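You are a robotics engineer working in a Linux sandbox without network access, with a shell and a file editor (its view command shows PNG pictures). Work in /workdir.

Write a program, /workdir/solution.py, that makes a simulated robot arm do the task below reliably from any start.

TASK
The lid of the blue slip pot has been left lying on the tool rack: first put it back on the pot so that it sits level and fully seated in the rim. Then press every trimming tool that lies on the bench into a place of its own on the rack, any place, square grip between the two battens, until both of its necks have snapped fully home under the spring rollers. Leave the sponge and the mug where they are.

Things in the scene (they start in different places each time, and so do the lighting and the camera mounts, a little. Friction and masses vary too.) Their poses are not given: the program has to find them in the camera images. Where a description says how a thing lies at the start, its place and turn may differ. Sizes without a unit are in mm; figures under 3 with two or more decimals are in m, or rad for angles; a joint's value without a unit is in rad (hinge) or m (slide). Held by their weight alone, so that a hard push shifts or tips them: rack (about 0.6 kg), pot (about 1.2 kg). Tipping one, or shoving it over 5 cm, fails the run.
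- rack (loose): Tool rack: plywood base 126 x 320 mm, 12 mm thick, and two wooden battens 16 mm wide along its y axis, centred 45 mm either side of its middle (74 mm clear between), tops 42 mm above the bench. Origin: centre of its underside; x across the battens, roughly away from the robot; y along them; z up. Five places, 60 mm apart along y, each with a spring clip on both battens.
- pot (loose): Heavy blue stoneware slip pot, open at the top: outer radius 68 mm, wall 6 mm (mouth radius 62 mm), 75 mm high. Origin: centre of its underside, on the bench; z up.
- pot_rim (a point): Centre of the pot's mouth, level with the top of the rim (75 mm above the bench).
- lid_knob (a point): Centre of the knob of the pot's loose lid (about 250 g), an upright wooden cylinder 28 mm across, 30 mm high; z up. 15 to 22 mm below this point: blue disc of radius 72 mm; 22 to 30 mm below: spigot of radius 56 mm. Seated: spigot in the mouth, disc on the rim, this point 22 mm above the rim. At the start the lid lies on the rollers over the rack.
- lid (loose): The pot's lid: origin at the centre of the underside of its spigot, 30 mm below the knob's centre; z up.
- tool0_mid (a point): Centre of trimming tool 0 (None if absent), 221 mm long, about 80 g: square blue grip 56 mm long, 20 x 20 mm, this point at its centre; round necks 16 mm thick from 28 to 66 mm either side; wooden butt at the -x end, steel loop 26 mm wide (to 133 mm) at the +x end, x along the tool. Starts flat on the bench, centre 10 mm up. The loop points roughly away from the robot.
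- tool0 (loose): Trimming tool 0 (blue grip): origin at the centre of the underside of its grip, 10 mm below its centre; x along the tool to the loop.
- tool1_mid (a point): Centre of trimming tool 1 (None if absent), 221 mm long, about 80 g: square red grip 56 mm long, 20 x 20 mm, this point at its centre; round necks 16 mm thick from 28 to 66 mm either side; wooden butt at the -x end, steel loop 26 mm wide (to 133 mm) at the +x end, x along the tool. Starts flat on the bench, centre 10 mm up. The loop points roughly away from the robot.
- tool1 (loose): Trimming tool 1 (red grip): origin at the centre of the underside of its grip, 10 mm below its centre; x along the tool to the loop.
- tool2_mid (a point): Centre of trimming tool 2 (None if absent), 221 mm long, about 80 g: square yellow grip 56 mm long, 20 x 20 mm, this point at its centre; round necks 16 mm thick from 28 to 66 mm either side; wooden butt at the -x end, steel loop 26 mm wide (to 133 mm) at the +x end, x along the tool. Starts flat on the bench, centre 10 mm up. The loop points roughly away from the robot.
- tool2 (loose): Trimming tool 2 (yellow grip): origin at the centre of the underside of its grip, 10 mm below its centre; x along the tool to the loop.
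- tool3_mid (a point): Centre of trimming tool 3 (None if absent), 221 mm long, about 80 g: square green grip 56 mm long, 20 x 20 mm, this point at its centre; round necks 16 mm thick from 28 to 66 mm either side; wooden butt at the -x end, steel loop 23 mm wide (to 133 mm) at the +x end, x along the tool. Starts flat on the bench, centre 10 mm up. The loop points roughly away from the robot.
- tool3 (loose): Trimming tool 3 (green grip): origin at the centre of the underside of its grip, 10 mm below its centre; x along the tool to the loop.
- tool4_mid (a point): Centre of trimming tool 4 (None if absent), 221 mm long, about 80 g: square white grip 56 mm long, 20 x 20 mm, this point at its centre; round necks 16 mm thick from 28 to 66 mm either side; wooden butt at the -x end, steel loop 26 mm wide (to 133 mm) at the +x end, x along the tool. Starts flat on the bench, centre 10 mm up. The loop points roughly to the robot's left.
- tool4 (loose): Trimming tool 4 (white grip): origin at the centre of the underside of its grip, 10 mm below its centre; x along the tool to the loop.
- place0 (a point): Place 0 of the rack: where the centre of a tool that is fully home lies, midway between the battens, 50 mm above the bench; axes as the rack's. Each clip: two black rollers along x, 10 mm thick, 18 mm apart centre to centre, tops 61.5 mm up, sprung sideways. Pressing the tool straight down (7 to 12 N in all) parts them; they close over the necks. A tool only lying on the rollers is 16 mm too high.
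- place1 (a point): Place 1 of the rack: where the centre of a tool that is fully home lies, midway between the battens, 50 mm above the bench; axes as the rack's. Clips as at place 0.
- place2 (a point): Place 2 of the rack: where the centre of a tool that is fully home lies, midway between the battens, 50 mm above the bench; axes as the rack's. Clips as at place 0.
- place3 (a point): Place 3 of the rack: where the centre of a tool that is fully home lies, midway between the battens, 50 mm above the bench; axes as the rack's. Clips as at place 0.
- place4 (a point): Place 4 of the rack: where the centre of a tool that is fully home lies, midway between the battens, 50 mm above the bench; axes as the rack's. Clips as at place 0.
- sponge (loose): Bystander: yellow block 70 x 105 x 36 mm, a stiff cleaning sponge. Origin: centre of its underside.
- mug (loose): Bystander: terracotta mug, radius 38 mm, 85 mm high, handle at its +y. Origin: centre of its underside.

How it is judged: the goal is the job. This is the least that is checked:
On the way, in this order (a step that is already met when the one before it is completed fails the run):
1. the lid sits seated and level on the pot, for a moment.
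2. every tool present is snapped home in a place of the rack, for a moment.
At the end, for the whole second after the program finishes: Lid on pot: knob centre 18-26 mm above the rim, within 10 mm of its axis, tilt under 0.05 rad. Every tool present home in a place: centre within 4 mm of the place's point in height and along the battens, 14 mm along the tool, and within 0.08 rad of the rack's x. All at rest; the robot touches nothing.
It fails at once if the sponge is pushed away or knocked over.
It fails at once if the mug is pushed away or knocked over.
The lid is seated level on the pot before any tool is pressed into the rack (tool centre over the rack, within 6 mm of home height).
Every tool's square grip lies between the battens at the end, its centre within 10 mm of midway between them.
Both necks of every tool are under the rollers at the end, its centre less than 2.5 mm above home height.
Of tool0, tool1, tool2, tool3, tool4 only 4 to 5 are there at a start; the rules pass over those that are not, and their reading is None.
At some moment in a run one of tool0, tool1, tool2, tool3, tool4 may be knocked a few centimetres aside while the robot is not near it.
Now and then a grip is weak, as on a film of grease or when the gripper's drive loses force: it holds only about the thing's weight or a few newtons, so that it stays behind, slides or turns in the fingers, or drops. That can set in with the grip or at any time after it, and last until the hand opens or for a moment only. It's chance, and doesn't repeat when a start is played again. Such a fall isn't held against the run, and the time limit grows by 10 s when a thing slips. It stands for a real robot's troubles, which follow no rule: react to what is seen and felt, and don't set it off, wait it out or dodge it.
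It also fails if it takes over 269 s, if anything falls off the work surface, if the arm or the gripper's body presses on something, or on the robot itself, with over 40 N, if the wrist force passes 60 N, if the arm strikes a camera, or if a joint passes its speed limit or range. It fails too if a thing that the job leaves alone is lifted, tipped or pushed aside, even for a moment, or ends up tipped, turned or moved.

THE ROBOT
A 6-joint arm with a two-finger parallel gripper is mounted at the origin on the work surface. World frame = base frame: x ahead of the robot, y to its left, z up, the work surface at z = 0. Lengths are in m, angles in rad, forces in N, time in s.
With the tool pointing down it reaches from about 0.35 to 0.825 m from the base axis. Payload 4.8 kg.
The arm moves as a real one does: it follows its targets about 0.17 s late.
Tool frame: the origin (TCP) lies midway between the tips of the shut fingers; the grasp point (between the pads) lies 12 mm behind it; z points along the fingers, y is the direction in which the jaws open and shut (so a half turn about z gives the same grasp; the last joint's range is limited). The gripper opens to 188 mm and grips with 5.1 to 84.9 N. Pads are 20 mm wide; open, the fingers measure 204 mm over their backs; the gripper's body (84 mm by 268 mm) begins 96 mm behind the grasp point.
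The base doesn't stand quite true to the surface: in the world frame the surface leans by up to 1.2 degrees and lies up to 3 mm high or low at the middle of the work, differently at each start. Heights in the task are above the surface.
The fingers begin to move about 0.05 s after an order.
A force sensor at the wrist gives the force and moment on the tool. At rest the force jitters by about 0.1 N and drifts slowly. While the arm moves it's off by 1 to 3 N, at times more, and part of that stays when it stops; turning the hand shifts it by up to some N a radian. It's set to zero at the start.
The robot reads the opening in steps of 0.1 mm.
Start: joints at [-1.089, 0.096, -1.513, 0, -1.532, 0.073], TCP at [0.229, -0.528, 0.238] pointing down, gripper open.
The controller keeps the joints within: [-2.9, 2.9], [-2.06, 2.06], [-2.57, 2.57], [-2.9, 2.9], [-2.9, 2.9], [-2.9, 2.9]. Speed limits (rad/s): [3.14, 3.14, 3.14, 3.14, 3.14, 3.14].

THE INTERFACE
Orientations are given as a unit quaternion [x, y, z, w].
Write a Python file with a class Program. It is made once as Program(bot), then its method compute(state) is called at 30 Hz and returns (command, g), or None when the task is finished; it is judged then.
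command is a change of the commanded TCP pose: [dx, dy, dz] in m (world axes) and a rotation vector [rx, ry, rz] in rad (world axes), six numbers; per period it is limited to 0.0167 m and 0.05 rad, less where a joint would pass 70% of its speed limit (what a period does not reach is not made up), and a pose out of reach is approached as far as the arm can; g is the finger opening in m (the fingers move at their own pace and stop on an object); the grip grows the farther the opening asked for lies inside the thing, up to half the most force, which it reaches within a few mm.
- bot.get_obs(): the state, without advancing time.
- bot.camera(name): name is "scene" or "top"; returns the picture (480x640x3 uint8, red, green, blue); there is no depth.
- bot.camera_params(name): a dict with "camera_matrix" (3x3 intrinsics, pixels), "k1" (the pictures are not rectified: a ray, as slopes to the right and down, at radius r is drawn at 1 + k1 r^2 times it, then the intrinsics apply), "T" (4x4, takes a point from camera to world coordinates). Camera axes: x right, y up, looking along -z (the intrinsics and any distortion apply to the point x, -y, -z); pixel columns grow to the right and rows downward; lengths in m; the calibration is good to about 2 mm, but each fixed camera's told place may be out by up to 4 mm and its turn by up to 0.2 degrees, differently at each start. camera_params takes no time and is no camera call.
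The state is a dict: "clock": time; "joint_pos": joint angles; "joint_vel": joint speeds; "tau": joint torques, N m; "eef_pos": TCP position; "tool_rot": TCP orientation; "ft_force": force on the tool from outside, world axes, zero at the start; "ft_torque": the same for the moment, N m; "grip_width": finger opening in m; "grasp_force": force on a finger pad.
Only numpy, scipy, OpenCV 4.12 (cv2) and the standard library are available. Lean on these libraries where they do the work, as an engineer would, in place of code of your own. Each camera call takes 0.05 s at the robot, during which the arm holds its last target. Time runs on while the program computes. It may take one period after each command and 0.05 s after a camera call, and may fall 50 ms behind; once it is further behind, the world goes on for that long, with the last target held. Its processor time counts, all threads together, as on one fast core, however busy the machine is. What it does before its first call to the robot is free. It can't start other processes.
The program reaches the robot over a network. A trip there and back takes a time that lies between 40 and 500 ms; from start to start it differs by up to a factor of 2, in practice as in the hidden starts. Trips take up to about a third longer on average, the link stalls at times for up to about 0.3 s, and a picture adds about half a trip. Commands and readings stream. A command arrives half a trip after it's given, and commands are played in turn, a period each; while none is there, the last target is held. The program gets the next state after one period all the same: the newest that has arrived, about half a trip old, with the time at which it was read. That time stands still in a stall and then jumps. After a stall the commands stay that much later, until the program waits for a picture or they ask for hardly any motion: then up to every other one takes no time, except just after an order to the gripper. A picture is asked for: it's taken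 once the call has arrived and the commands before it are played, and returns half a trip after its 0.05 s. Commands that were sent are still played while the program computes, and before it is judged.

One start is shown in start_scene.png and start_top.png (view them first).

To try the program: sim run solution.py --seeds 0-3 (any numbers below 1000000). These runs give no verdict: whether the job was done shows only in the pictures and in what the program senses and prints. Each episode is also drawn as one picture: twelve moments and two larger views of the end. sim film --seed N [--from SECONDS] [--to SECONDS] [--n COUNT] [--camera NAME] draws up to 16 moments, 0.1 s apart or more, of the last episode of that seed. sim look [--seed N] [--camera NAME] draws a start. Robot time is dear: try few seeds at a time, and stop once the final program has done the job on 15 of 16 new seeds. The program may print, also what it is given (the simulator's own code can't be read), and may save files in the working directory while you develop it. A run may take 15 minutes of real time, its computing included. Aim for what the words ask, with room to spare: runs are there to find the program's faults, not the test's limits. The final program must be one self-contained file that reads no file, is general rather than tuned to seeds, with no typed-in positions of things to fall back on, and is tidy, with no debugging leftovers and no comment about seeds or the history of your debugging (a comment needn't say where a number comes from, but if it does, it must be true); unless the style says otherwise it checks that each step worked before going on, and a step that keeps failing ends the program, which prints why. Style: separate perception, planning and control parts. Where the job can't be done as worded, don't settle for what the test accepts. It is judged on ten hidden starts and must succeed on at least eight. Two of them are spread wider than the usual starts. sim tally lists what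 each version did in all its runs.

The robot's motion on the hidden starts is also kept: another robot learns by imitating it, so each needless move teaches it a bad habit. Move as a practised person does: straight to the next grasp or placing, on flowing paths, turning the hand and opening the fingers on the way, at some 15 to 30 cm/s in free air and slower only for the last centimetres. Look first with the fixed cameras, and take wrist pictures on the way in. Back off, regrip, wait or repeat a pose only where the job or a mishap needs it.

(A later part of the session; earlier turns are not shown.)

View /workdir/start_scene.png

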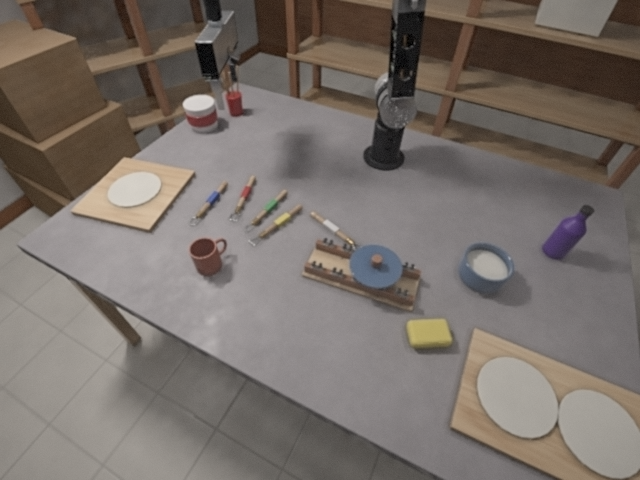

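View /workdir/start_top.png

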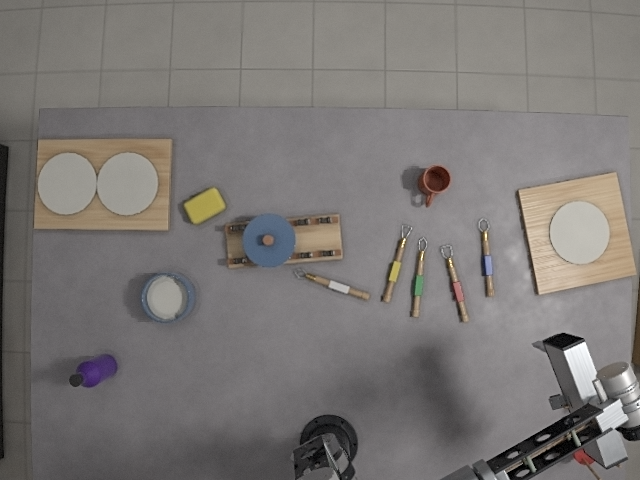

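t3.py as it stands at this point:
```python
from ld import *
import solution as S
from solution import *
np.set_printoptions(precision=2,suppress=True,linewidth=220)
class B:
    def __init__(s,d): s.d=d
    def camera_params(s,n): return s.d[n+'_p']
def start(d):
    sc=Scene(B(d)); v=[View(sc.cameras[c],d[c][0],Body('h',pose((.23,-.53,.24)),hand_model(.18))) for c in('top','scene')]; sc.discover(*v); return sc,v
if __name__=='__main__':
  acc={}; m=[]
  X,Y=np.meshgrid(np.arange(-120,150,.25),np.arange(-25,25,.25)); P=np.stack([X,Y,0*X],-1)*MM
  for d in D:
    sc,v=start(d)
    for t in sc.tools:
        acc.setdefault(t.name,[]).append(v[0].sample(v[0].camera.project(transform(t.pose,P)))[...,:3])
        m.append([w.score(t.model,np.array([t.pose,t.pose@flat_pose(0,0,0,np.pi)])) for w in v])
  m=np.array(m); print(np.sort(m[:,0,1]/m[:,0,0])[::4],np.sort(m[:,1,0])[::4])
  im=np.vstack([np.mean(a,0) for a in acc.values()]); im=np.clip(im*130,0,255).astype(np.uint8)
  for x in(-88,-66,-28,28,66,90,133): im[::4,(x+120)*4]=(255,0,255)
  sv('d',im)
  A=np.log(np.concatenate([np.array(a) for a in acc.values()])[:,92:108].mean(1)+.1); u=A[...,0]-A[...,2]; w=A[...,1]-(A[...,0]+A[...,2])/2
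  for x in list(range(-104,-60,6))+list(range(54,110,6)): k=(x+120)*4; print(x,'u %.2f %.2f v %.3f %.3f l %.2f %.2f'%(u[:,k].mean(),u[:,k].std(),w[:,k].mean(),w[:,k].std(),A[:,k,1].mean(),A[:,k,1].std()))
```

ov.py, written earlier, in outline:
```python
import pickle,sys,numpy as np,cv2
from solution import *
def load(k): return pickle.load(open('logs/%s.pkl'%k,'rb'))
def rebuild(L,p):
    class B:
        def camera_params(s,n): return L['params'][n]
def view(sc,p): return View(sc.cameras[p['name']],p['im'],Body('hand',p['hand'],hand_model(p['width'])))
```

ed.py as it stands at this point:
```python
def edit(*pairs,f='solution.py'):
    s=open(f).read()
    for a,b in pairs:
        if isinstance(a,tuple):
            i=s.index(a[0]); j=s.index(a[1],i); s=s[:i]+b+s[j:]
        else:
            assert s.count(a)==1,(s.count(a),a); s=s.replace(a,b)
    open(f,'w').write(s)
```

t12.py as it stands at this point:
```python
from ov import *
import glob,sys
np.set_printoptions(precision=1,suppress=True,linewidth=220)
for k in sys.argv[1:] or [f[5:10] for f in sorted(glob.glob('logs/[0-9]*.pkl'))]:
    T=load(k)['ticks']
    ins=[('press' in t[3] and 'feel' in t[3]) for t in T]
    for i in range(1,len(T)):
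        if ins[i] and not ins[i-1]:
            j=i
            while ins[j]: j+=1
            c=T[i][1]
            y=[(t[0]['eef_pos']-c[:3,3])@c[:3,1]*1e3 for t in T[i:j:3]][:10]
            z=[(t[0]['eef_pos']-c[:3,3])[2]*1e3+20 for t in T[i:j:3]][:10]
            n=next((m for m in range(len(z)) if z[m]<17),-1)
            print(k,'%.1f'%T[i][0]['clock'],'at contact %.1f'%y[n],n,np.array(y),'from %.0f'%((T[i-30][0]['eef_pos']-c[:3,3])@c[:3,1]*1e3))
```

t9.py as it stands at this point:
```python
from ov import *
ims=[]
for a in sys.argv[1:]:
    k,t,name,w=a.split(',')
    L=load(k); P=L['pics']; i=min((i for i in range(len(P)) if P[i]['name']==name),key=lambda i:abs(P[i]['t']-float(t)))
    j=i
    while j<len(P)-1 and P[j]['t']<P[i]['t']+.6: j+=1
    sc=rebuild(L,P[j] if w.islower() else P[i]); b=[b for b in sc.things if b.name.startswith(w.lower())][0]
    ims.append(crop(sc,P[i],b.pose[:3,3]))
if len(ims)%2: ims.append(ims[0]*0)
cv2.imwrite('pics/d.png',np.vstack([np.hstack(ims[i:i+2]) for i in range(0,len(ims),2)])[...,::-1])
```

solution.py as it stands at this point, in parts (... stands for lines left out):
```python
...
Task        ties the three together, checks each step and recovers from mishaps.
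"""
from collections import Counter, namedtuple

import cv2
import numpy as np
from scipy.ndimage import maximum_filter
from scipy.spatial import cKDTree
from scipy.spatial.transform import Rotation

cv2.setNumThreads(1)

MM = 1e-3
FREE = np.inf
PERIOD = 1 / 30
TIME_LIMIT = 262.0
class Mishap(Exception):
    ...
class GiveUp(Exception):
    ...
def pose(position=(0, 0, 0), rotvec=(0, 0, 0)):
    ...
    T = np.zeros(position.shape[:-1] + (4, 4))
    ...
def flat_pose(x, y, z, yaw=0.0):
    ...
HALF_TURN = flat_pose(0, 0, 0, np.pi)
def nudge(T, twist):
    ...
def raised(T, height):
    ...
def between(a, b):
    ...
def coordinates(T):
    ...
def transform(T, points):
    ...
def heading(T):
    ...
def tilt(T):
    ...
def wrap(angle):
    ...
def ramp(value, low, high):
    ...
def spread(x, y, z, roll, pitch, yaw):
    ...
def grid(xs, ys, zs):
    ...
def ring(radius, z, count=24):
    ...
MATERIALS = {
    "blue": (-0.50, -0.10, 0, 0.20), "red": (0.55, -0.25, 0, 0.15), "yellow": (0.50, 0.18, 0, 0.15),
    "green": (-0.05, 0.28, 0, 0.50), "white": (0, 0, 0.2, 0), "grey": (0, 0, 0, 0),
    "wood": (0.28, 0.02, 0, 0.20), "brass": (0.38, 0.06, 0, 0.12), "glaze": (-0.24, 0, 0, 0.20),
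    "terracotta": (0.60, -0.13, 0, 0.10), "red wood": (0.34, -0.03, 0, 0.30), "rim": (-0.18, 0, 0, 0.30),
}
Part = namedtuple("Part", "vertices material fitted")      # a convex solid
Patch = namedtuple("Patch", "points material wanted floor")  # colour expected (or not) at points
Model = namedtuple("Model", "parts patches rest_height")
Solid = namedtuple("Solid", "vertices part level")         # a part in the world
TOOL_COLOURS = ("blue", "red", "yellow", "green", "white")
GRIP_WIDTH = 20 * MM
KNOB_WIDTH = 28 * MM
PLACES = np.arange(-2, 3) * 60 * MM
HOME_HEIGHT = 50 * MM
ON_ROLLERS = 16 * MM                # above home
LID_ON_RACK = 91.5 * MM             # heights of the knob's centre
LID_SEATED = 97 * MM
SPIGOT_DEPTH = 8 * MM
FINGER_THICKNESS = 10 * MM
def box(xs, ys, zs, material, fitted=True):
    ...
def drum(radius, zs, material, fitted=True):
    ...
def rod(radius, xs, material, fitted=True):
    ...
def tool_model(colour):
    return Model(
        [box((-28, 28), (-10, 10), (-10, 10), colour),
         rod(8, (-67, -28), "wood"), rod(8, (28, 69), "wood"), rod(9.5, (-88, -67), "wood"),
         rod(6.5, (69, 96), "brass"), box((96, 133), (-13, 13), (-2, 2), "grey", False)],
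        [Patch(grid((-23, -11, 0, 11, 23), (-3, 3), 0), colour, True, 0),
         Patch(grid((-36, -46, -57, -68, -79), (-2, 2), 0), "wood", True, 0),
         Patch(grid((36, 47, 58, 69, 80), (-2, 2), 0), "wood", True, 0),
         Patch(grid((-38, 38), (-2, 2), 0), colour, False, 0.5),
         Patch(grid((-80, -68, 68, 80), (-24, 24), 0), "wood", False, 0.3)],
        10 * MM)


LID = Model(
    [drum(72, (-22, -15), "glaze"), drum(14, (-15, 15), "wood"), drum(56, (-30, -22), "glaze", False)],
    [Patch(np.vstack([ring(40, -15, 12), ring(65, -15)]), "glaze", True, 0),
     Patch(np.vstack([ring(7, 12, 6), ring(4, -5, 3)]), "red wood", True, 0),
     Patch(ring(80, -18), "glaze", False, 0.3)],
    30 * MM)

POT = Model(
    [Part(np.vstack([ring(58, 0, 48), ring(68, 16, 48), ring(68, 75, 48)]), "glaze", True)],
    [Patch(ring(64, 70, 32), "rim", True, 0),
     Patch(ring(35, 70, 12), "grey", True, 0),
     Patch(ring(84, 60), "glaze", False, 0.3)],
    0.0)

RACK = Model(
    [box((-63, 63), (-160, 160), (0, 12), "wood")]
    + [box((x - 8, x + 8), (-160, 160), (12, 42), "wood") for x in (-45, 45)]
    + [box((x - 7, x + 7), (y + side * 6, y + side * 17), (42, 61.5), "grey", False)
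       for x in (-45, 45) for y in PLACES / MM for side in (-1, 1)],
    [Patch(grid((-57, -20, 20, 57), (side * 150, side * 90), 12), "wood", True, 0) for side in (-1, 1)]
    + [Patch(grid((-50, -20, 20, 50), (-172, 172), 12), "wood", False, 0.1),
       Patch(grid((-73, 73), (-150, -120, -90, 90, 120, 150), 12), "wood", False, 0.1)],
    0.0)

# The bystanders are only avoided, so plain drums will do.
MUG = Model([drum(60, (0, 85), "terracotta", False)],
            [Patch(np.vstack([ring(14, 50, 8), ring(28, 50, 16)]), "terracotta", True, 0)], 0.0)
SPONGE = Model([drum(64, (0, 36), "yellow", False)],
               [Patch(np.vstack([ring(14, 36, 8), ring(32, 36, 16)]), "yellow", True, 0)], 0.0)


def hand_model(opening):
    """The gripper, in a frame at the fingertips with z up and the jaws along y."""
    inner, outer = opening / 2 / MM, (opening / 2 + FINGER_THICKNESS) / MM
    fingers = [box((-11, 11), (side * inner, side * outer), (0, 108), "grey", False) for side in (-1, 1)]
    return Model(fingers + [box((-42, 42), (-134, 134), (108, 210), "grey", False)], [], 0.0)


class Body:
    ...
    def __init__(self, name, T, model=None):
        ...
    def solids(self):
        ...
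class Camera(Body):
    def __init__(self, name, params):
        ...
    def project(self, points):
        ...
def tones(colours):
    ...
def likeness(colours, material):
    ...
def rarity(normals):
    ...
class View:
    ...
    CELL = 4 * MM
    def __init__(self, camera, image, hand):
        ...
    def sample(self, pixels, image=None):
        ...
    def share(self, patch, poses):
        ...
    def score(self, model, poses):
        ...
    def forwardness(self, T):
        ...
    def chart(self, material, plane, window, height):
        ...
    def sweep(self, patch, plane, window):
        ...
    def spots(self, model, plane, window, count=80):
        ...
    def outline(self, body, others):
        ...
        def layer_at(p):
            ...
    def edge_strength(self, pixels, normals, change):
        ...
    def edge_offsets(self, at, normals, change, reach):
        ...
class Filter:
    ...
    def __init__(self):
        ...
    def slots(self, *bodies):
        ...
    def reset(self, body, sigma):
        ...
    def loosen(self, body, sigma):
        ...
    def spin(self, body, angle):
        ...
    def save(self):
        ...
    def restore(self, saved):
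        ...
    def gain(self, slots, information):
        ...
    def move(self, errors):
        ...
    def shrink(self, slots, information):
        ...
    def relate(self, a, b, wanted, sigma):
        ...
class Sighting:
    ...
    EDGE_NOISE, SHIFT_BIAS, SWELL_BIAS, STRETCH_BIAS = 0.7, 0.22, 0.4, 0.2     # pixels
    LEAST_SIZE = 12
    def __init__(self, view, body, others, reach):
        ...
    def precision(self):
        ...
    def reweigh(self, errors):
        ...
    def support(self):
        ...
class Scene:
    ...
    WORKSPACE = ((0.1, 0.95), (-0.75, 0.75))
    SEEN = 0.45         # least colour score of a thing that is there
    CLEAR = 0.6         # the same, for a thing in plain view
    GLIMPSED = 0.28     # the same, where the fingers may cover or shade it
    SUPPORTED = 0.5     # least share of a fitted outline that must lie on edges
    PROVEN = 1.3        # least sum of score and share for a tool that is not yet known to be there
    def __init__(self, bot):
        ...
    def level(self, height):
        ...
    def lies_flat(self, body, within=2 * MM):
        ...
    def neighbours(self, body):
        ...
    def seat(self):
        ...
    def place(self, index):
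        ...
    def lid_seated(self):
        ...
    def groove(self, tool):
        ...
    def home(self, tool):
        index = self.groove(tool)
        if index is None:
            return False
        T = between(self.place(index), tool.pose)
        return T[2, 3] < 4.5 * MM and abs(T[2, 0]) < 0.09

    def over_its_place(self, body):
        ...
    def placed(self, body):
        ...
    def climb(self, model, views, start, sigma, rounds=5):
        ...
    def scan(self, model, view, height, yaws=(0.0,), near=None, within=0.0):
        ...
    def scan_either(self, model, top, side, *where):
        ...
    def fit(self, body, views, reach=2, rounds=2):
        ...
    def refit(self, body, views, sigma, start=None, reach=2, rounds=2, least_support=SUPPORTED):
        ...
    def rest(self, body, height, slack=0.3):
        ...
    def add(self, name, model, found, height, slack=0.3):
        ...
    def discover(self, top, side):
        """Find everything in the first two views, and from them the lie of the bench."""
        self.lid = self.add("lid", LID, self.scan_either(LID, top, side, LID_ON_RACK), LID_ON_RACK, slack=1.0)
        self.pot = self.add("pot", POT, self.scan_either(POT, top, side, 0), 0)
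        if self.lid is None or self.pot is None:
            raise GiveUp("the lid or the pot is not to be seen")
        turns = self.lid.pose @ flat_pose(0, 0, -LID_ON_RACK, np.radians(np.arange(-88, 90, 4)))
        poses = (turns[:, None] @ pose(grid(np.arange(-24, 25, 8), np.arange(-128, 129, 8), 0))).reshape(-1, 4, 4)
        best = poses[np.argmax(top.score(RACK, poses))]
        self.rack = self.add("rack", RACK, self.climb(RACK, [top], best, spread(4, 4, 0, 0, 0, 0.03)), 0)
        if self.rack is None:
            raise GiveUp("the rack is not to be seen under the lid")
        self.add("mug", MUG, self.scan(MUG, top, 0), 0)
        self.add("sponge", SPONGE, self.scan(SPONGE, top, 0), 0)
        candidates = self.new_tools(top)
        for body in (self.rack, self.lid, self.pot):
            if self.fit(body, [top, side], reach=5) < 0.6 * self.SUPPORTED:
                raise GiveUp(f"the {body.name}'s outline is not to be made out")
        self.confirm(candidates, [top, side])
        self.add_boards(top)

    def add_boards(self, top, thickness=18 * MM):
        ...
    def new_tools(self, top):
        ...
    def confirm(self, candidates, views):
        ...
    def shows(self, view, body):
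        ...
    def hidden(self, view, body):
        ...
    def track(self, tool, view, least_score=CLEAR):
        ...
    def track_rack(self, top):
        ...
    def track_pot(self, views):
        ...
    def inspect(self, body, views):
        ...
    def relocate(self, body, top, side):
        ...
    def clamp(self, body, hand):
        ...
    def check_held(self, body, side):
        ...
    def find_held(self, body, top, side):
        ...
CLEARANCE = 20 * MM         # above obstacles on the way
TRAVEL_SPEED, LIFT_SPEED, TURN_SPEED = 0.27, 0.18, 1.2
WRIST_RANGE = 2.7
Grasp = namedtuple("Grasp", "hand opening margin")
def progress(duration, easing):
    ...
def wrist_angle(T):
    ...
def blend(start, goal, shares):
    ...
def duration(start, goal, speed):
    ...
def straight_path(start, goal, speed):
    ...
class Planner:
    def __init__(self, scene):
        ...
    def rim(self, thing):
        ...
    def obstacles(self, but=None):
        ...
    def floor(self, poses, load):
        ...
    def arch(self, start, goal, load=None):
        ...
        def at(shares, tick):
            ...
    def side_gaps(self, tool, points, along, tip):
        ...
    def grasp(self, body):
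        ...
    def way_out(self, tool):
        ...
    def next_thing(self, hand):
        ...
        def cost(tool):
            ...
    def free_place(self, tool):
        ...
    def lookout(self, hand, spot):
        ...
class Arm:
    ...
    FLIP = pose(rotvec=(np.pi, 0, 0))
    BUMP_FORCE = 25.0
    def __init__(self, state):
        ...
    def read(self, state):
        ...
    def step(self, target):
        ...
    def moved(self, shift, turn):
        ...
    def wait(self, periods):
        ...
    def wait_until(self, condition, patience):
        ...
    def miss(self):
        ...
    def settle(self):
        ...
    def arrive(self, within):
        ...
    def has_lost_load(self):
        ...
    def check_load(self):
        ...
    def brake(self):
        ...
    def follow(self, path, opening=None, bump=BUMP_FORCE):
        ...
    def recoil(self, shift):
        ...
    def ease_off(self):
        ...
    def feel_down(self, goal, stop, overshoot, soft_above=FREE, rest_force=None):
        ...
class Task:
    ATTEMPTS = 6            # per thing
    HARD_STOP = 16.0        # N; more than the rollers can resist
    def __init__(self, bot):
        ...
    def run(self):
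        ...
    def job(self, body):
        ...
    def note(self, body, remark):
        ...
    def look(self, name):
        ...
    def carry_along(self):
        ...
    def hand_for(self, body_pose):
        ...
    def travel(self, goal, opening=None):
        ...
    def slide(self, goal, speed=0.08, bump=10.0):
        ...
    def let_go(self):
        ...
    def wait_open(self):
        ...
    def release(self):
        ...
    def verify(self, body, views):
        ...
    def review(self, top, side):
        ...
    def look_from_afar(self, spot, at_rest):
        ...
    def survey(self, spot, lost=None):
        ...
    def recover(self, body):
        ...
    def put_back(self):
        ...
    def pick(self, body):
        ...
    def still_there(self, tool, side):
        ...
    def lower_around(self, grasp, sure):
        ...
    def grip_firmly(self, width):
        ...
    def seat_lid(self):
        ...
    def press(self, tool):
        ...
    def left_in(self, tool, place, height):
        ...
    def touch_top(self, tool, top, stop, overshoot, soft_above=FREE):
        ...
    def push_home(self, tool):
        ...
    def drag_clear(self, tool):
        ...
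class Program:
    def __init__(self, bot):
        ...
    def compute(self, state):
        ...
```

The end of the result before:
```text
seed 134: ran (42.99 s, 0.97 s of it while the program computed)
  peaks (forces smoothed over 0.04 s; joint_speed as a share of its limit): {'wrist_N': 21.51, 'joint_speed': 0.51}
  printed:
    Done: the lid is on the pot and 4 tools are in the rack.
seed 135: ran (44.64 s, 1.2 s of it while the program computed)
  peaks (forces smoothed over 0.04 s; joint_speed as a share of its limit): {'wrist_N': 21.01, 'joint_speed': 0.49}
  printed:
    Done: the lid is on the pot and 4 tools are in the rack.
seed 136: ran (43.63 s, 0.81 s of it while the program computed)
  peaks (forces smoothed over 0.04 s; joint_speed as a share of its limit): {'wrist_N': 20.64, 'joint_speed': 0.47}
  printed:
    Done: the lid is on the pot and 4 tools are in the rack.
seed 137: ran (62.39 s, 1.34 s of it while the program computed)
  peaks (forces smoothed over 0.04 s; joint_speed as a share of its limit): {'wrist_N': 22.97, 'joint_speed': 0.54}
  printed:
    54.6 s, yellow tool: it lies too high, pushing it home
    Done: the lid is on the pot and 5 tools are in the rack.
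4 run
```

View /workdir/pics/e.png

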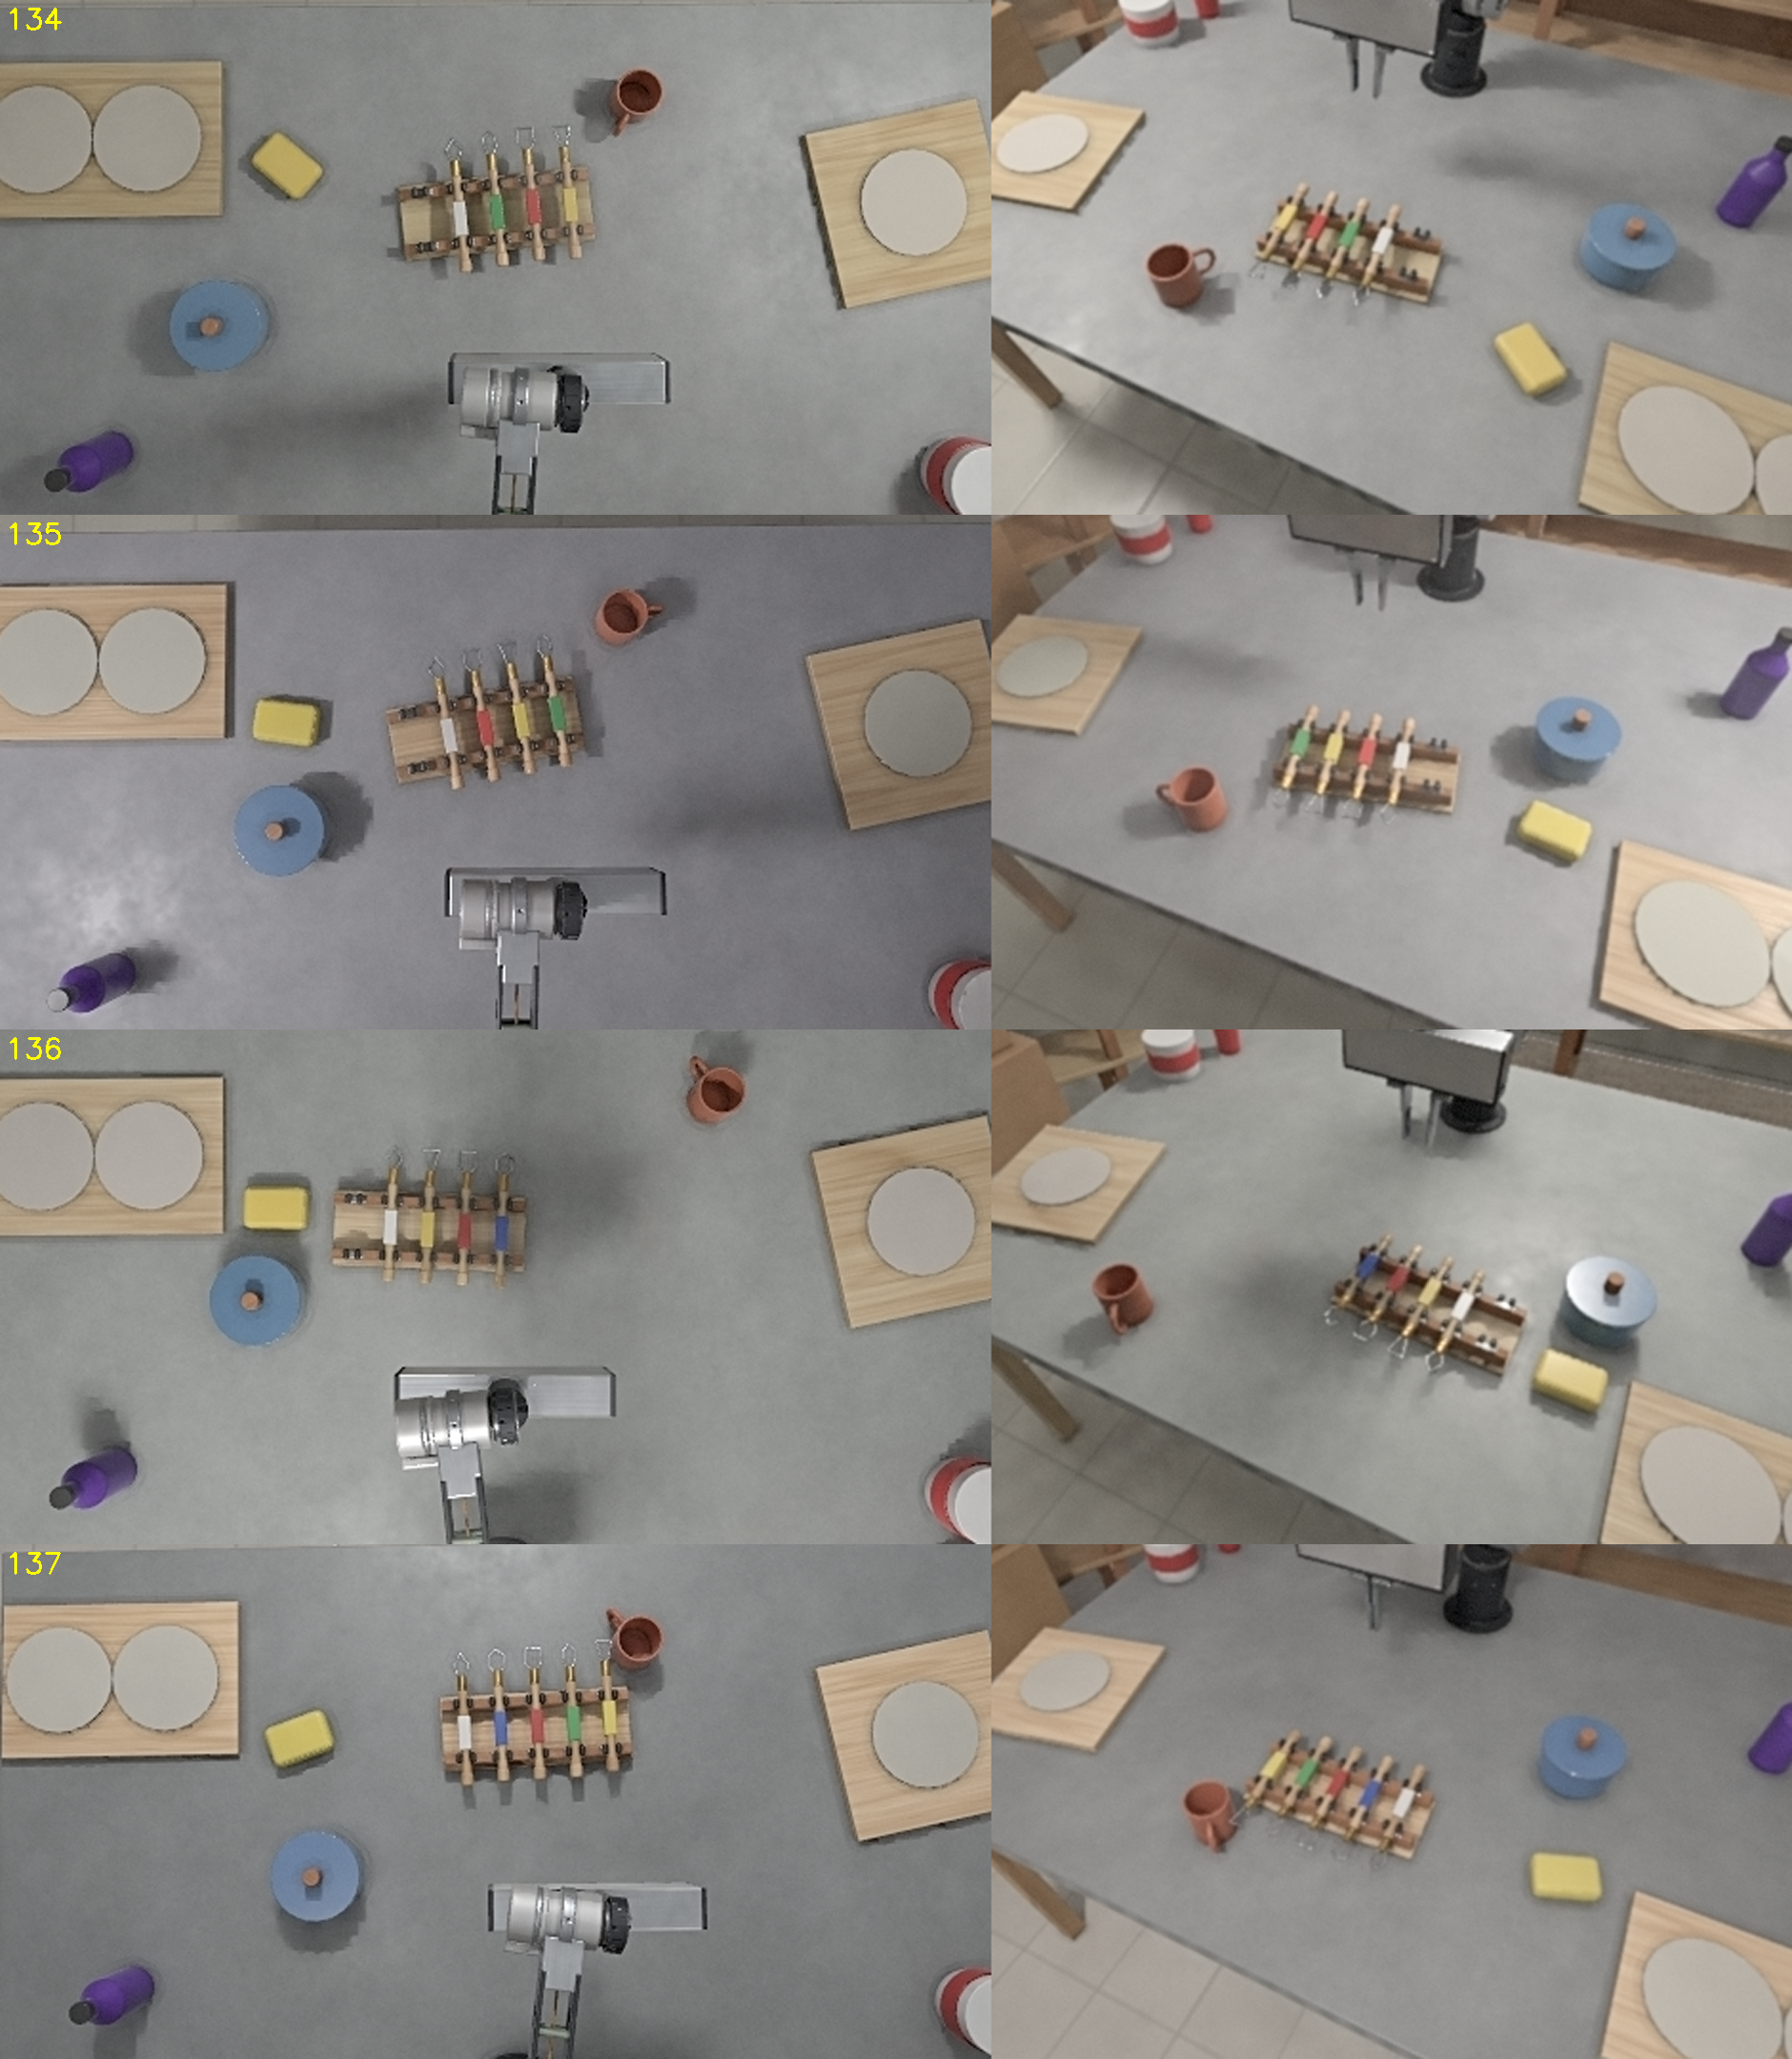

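```bash
cd /workdir && sim tally | tail -9; sim film --seed 137 --from 47.5 --to 55 --n 16 --camera scene; cp $(ls -t pics/part_*_137.png | head -1) pics/f.png; cat > t21.py <<'EOF'
from t3 import *
R=[]
for i,d in enumerate(D):
    sc,v=start(d); mug=[t for t in sc.things if t.name=='mug'][0]
    q=between(sc.rack.pose,mug.pose)[:2,3]*1e3
    R.append((np.hypot(max(q[0]-133,0,-88-q[0]),max(abs(q[1])-133,0))-38,i,q,len(sc.tools)))
for r in sorted(R,key=lambda r:r[0])[:12]: print(r)
EOF
python3 t21.py
```

View /workdir/pics/f.png

```text
version 7, dev.py: 4 runs, on seeds 0-3; peak wrist force 25 N, highest fall 0 mm, largest shift of a thing to be left alone 0 mm
version 8, dev.py: 4 runs, on seeds 0-3; peak wrist force 26 N, highest fall 38 mm, largest shift of a thing to be left alone 0 mm
version 9, dev.py: 4 runs, on seeds 12-15; peak wrist force 24 N, highest fall 47 mm, largest shift of a thing to be left alone 0 mm
version 10, dev.py: 4 runs, on seeds 0-3; peak wrist force 29 N, highest fall 23 mm, largest shift of a thing to be left alone 0 mm
version 11, dev.py: 4 runs, on seeds 100-103; peak wrist force 25 N, highest fall 0 mm, largest shift of a thing to be left alone 1 mm
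version 12, solution.py: 9 runs, on seeds 103-111; peak wrist force 26 N, highest fall 0 mm, largest shift of a thing to be left alone 0 mm
version 13, solution.py: 12 runs, on seeds 112-123; peak wrist force 25 N, highest fall 0 mm, largest shift of a thing to be left alone 0 mm
version 14, dev.py: 1 runs, on seeds 123; peak wrist force 21 N, highest fall 0 mm, largest shift of a thing to be left alone 0 mm
version 15, solution.py as it stands: 8 runs, on seeds 130-137; peak wrist force 27 N, highest fall 0 mm, largest shift of a thing to be left alone 0 mm
picture: /workdir/pics/part_4_137.png
(np.float64(16.766099421145036), 11, array([ 174.21, -169.07]), 4)
(np.float64(30.701507033701134), 43, array([ 201.54, -137.72]), 5)
(np.float64(38.15122049044864), 10, array([ 155.64, -205.71]), 4)
(np.float64(40.16549779348628), 22, array([ 131.67, -211.17]), 4)
(np.float64(43.31558055562235), 38, array([ 202.68, -174.92]), 5)
(np.float64(44.43791275150754), 31, array([ 215.39, -135.94]), 5)
(np.float64(58.2727703137964), 1, array([ 199.05, -203.04]), 4)
(np.float64(60.143246989877525), 27, array([ 110.09, -231.14]), 4)
(np.float64(69.76999710343507), 24, array([ 169.15, -234.53]), 5)
(np.float64(72.64328932157825), 0, array([ 240.34, -159.85]), 4)
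(np.float64(76.88835336901529), 41, array([ 158.96, -244.92]), 4)
(np.float64(80.39429850470246), 35, array([ 182.24, -240.67]), 4)
```

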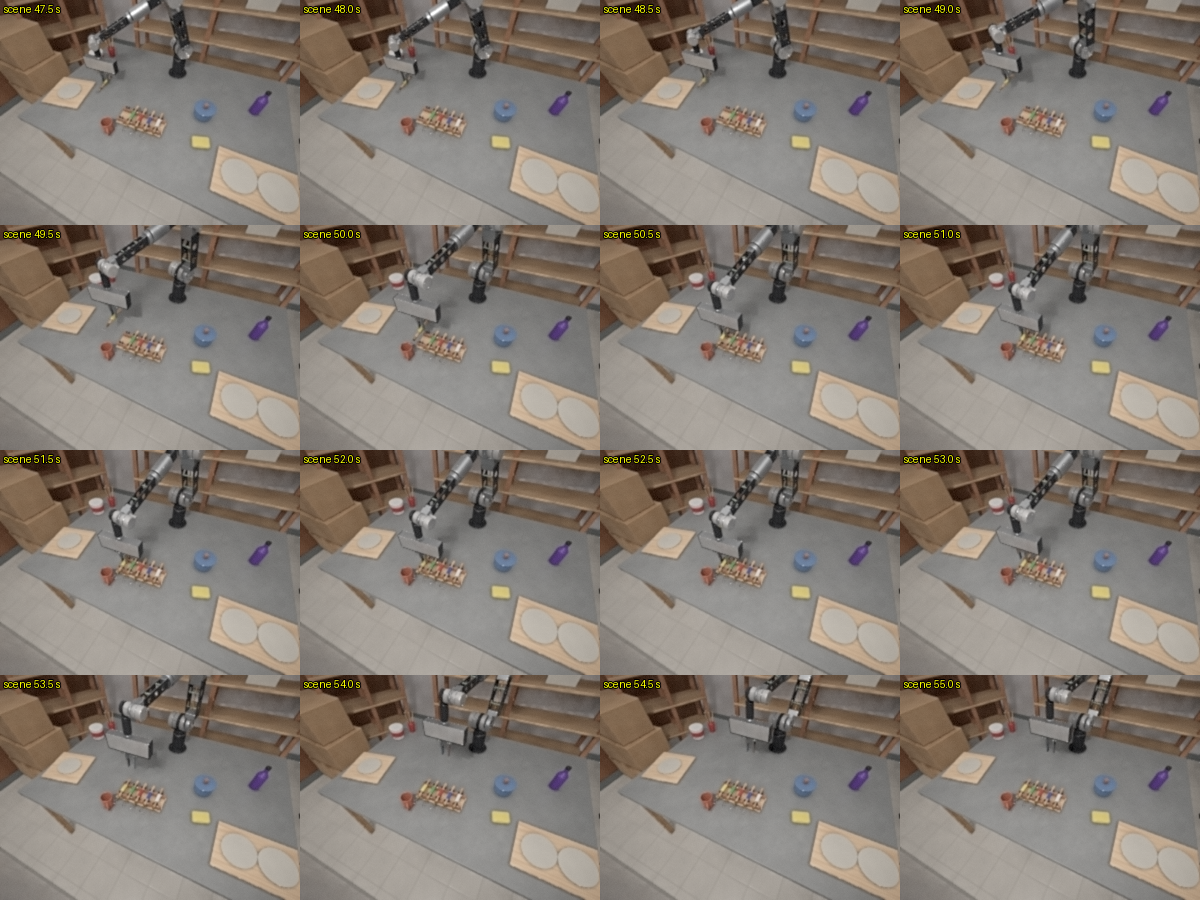

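```bash
cd /workdir && cat > t22.py <<'EOF'
from ov import *
import glob
np.set_printoptions(precision=1,suppress=True,linewidth=200); np.random.seed(0)
R={}; ims=[]
for f in sorted(glob.glob('logs/[0-9]*.pkl')):
    L=load(f[5:10]); P=L['pics']
    if f[5:10] in('68528','21594','27035','20728'):
        a=P[0]['im'].astype(int); b=P[-2]['im'].astype(int); ims.append(np.hstack([a,b,np.clip(128+3*(b-a),0,255)])[120:360].astype(np.uint8))
    for rep in range(6):
        sc=rebuild(L,P[-1]); v=[view(sc,dict(p,im=np.clip(p['im']+np.random.normal(0,1.5,p['im'].shape),0,255))) for p in P[-2:]]
        for t in sc.tools:
            if not sc.home(t): continue
            g=sc.groove(t); s=sc.filter.save(); t.pose=nudge(t.pose,np.random.normal(size=6)*spread(2,.5,.7,0,0,0))
            ok=sc.inspect(t,v); c=coordinates(between(sc.place(g),t.pose)); R.setdefault(t.name,[]).append([ok,c[2]*1e3,c[4]*1e3,sc.home(t)]); sc.filter.restore(s)
for k,r in R.items():
    r=np.array(r); print(k,len(r),'seen',r[:,0].mean(),'z',np.percentile(r[:,1],[0,50,95,100]),'pitch',np.percentile(r[:,2],[0,5,50,100]),'not home',(1-r[:,3]).sum(),r[r[:,3]==0][:,1:3].tolist())
cv2.imwrite('pics/d.png',np.vstack(ims)[...,::-1])
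EOF
python3 t22.py
```

View /workdir/pics/d.png

```text
blue tool 72 seen 1.0 z [-2.9  0.5  2.5  3.4] pitch [-57.3 -47.1 -18.2  35.7] not home 0.0 []
yellow tool 66 seen 1.0 z [-4.   0.7  3.5  4.2] pitch [-96.3 -59.2 -17.5  31.8] not home 1.0 [[0.20694852306771955, -96.31510403219545]]
green tool 72 seen 1.0 z [-3.7  0.6  2.8  3.4] pitch [-47.  -40.7 -16.1  25.1] not home 0.0 []
white tool 54 seen 1.0 z [-2.8  1.   2.9  3.3] pitch [-69.9 -44.5 -20.5  10.4] not home 0.0 []
red tool 66 seen 1.0 z [-2.4  1.   3.1  4.7] pitch [-63.2 -40.4 -16.4  29.9] not home 2.0 [[4.529375953538486, 22.820867854659312], [4.687333034113076, -34.62350815244331]]
```

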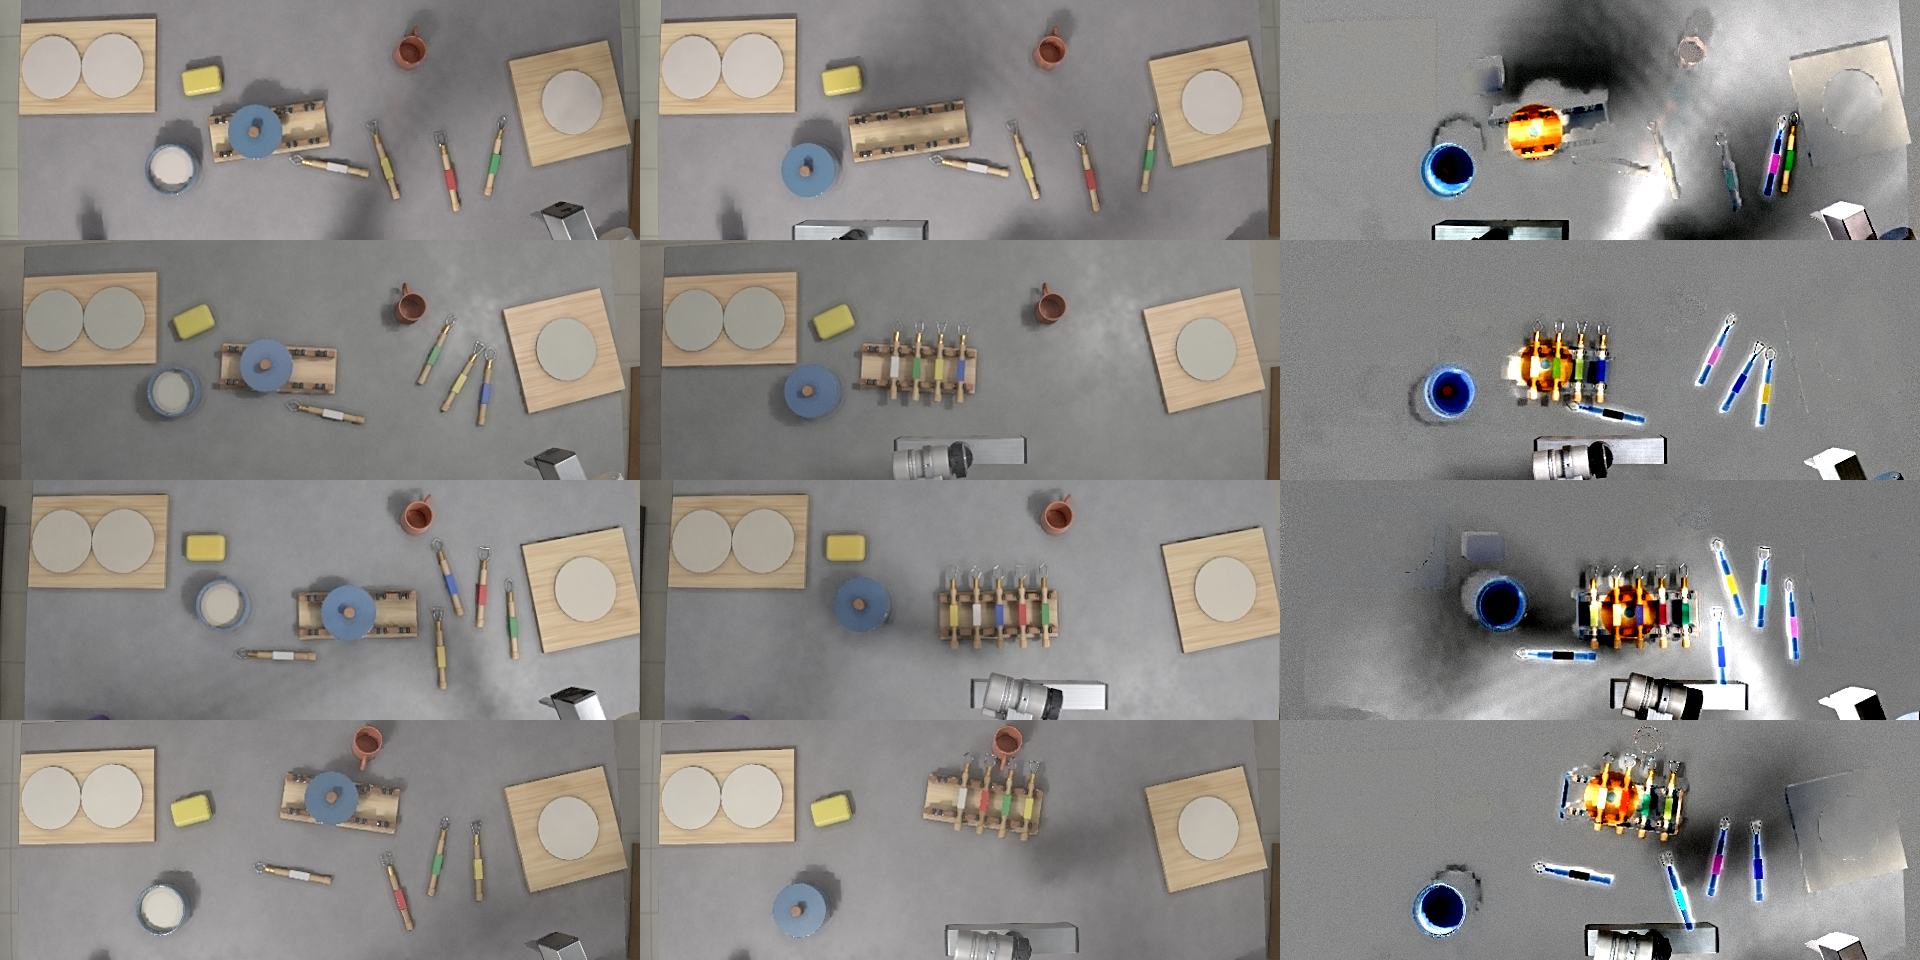

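```bash
cd /workdir && cp solution.py prev.py && cat > e16.py <<'EOF'
from ed import edit
edit(
("from scipy.spatial import cKDTree\n","from scipy.optimize import linear_sum_assignment\nfrom scipy.spatial import cKDTree\n"),
(("# The bystanders are only avoided","SPONGE = Model("),
'''MUG = Model(
    [drum(38, (0, 85), "terracotta"), box((-7, 7), (38, 72), (15, 75), "terracotta", False)],
    [Patch(np.vstack([ring(14, 50, 8), ring(28, 50, 16)]), "terracotta", True, 0)],
    0.0)
HANDLE = Patch(np.vstack([grid(0, (47, 53), 66), grid(0, (60, 64), (40, 52)), grid(0, 52, 24)]), "terracotta", True, 0)

# The sponge is low and only passed over, so a plain drum will do.
'''),
("""        self.add("mug", MUG, self.scan(MUG, top, 0), 0)
""","""        mug = self.add("mug", MUG, self.scan(MUG, top, 0), 0)
"""),
("""        self.add_boards(top)

""","""        if mug is not None:
            self.measure_mug(mug, [top, side])
        self.add_boards(top)

    def measure_mug(self, mug, views):
        \"\"\"Fit its body, leaving the rest of the scene as it is, and turn it to its handle.\"\"\"
        saved, turns = self.filter.save(), flat_pose(0, 0, 0, np.radians(np.arange(0, 360, 4)))
        self.fit(mug, views, reach=6, rounds=3)
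        poses = mug.pose @ turns
        self.filter.restore(saved)
        shares = sum(view.share(HANDLE, poses) for view in views)
        mug.pose = poses[np.argmax(shares + np.roll(shares, 1) + np.roll(shares, -1))]

"""),
("""        return T[2, 3] < 4.5 * MM and abs(T[2, 0]) < 0.09
""","""        higher_neck = T[2, 3] + 45 * MM * abs(T[2, 0])
        return higher_neck < 0.55 * ON_ROLLERS
"""),
)
EOF
python3 e16.py; cat > t23.py <<'EOF'
from t3 import *
import pickle
L=pickle.load(open('logs/68528.pkl','rb')); D.append({**{c+'_p':L['params'][c] for c in('top','scene')},**{p['name']:[p['im']] for p in L['pics'][:2]}})
ims=[]
for i,d in enumerate(D):
    sc,v=start(d); mug=[t for t in sc.things if t.name=='mug'][0]; row=[]
    for w,c in zip(v,('top','scene')):
        z=3; im=cv2.resize(d[c][0],None,fx=z,fy=z,interpolation=cv2.INTER_CUBIC)
        for s in mug.solids(): cv2.polylines(im,[cv2.convexHull(np.rint((w.camera.project(s.vertices)+.5)*z-.5).astype(np.int32))],True,(0,255,0),1)
        u=(w.camera.project(mug.pose[None,:3,3]+[0,0,.04])[0]*z).astype(int); row.append(im[u[1]-95:u[1]+95,u[0]-95:u[0]+95])
    ims.append(np.hstack(row))
sv('d',np.vstack([np.hstack(ims[i:i+5]) for i in range(0,45,5)]))
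EOF
python3 t23.py
```

View /workdir/pics/d.png

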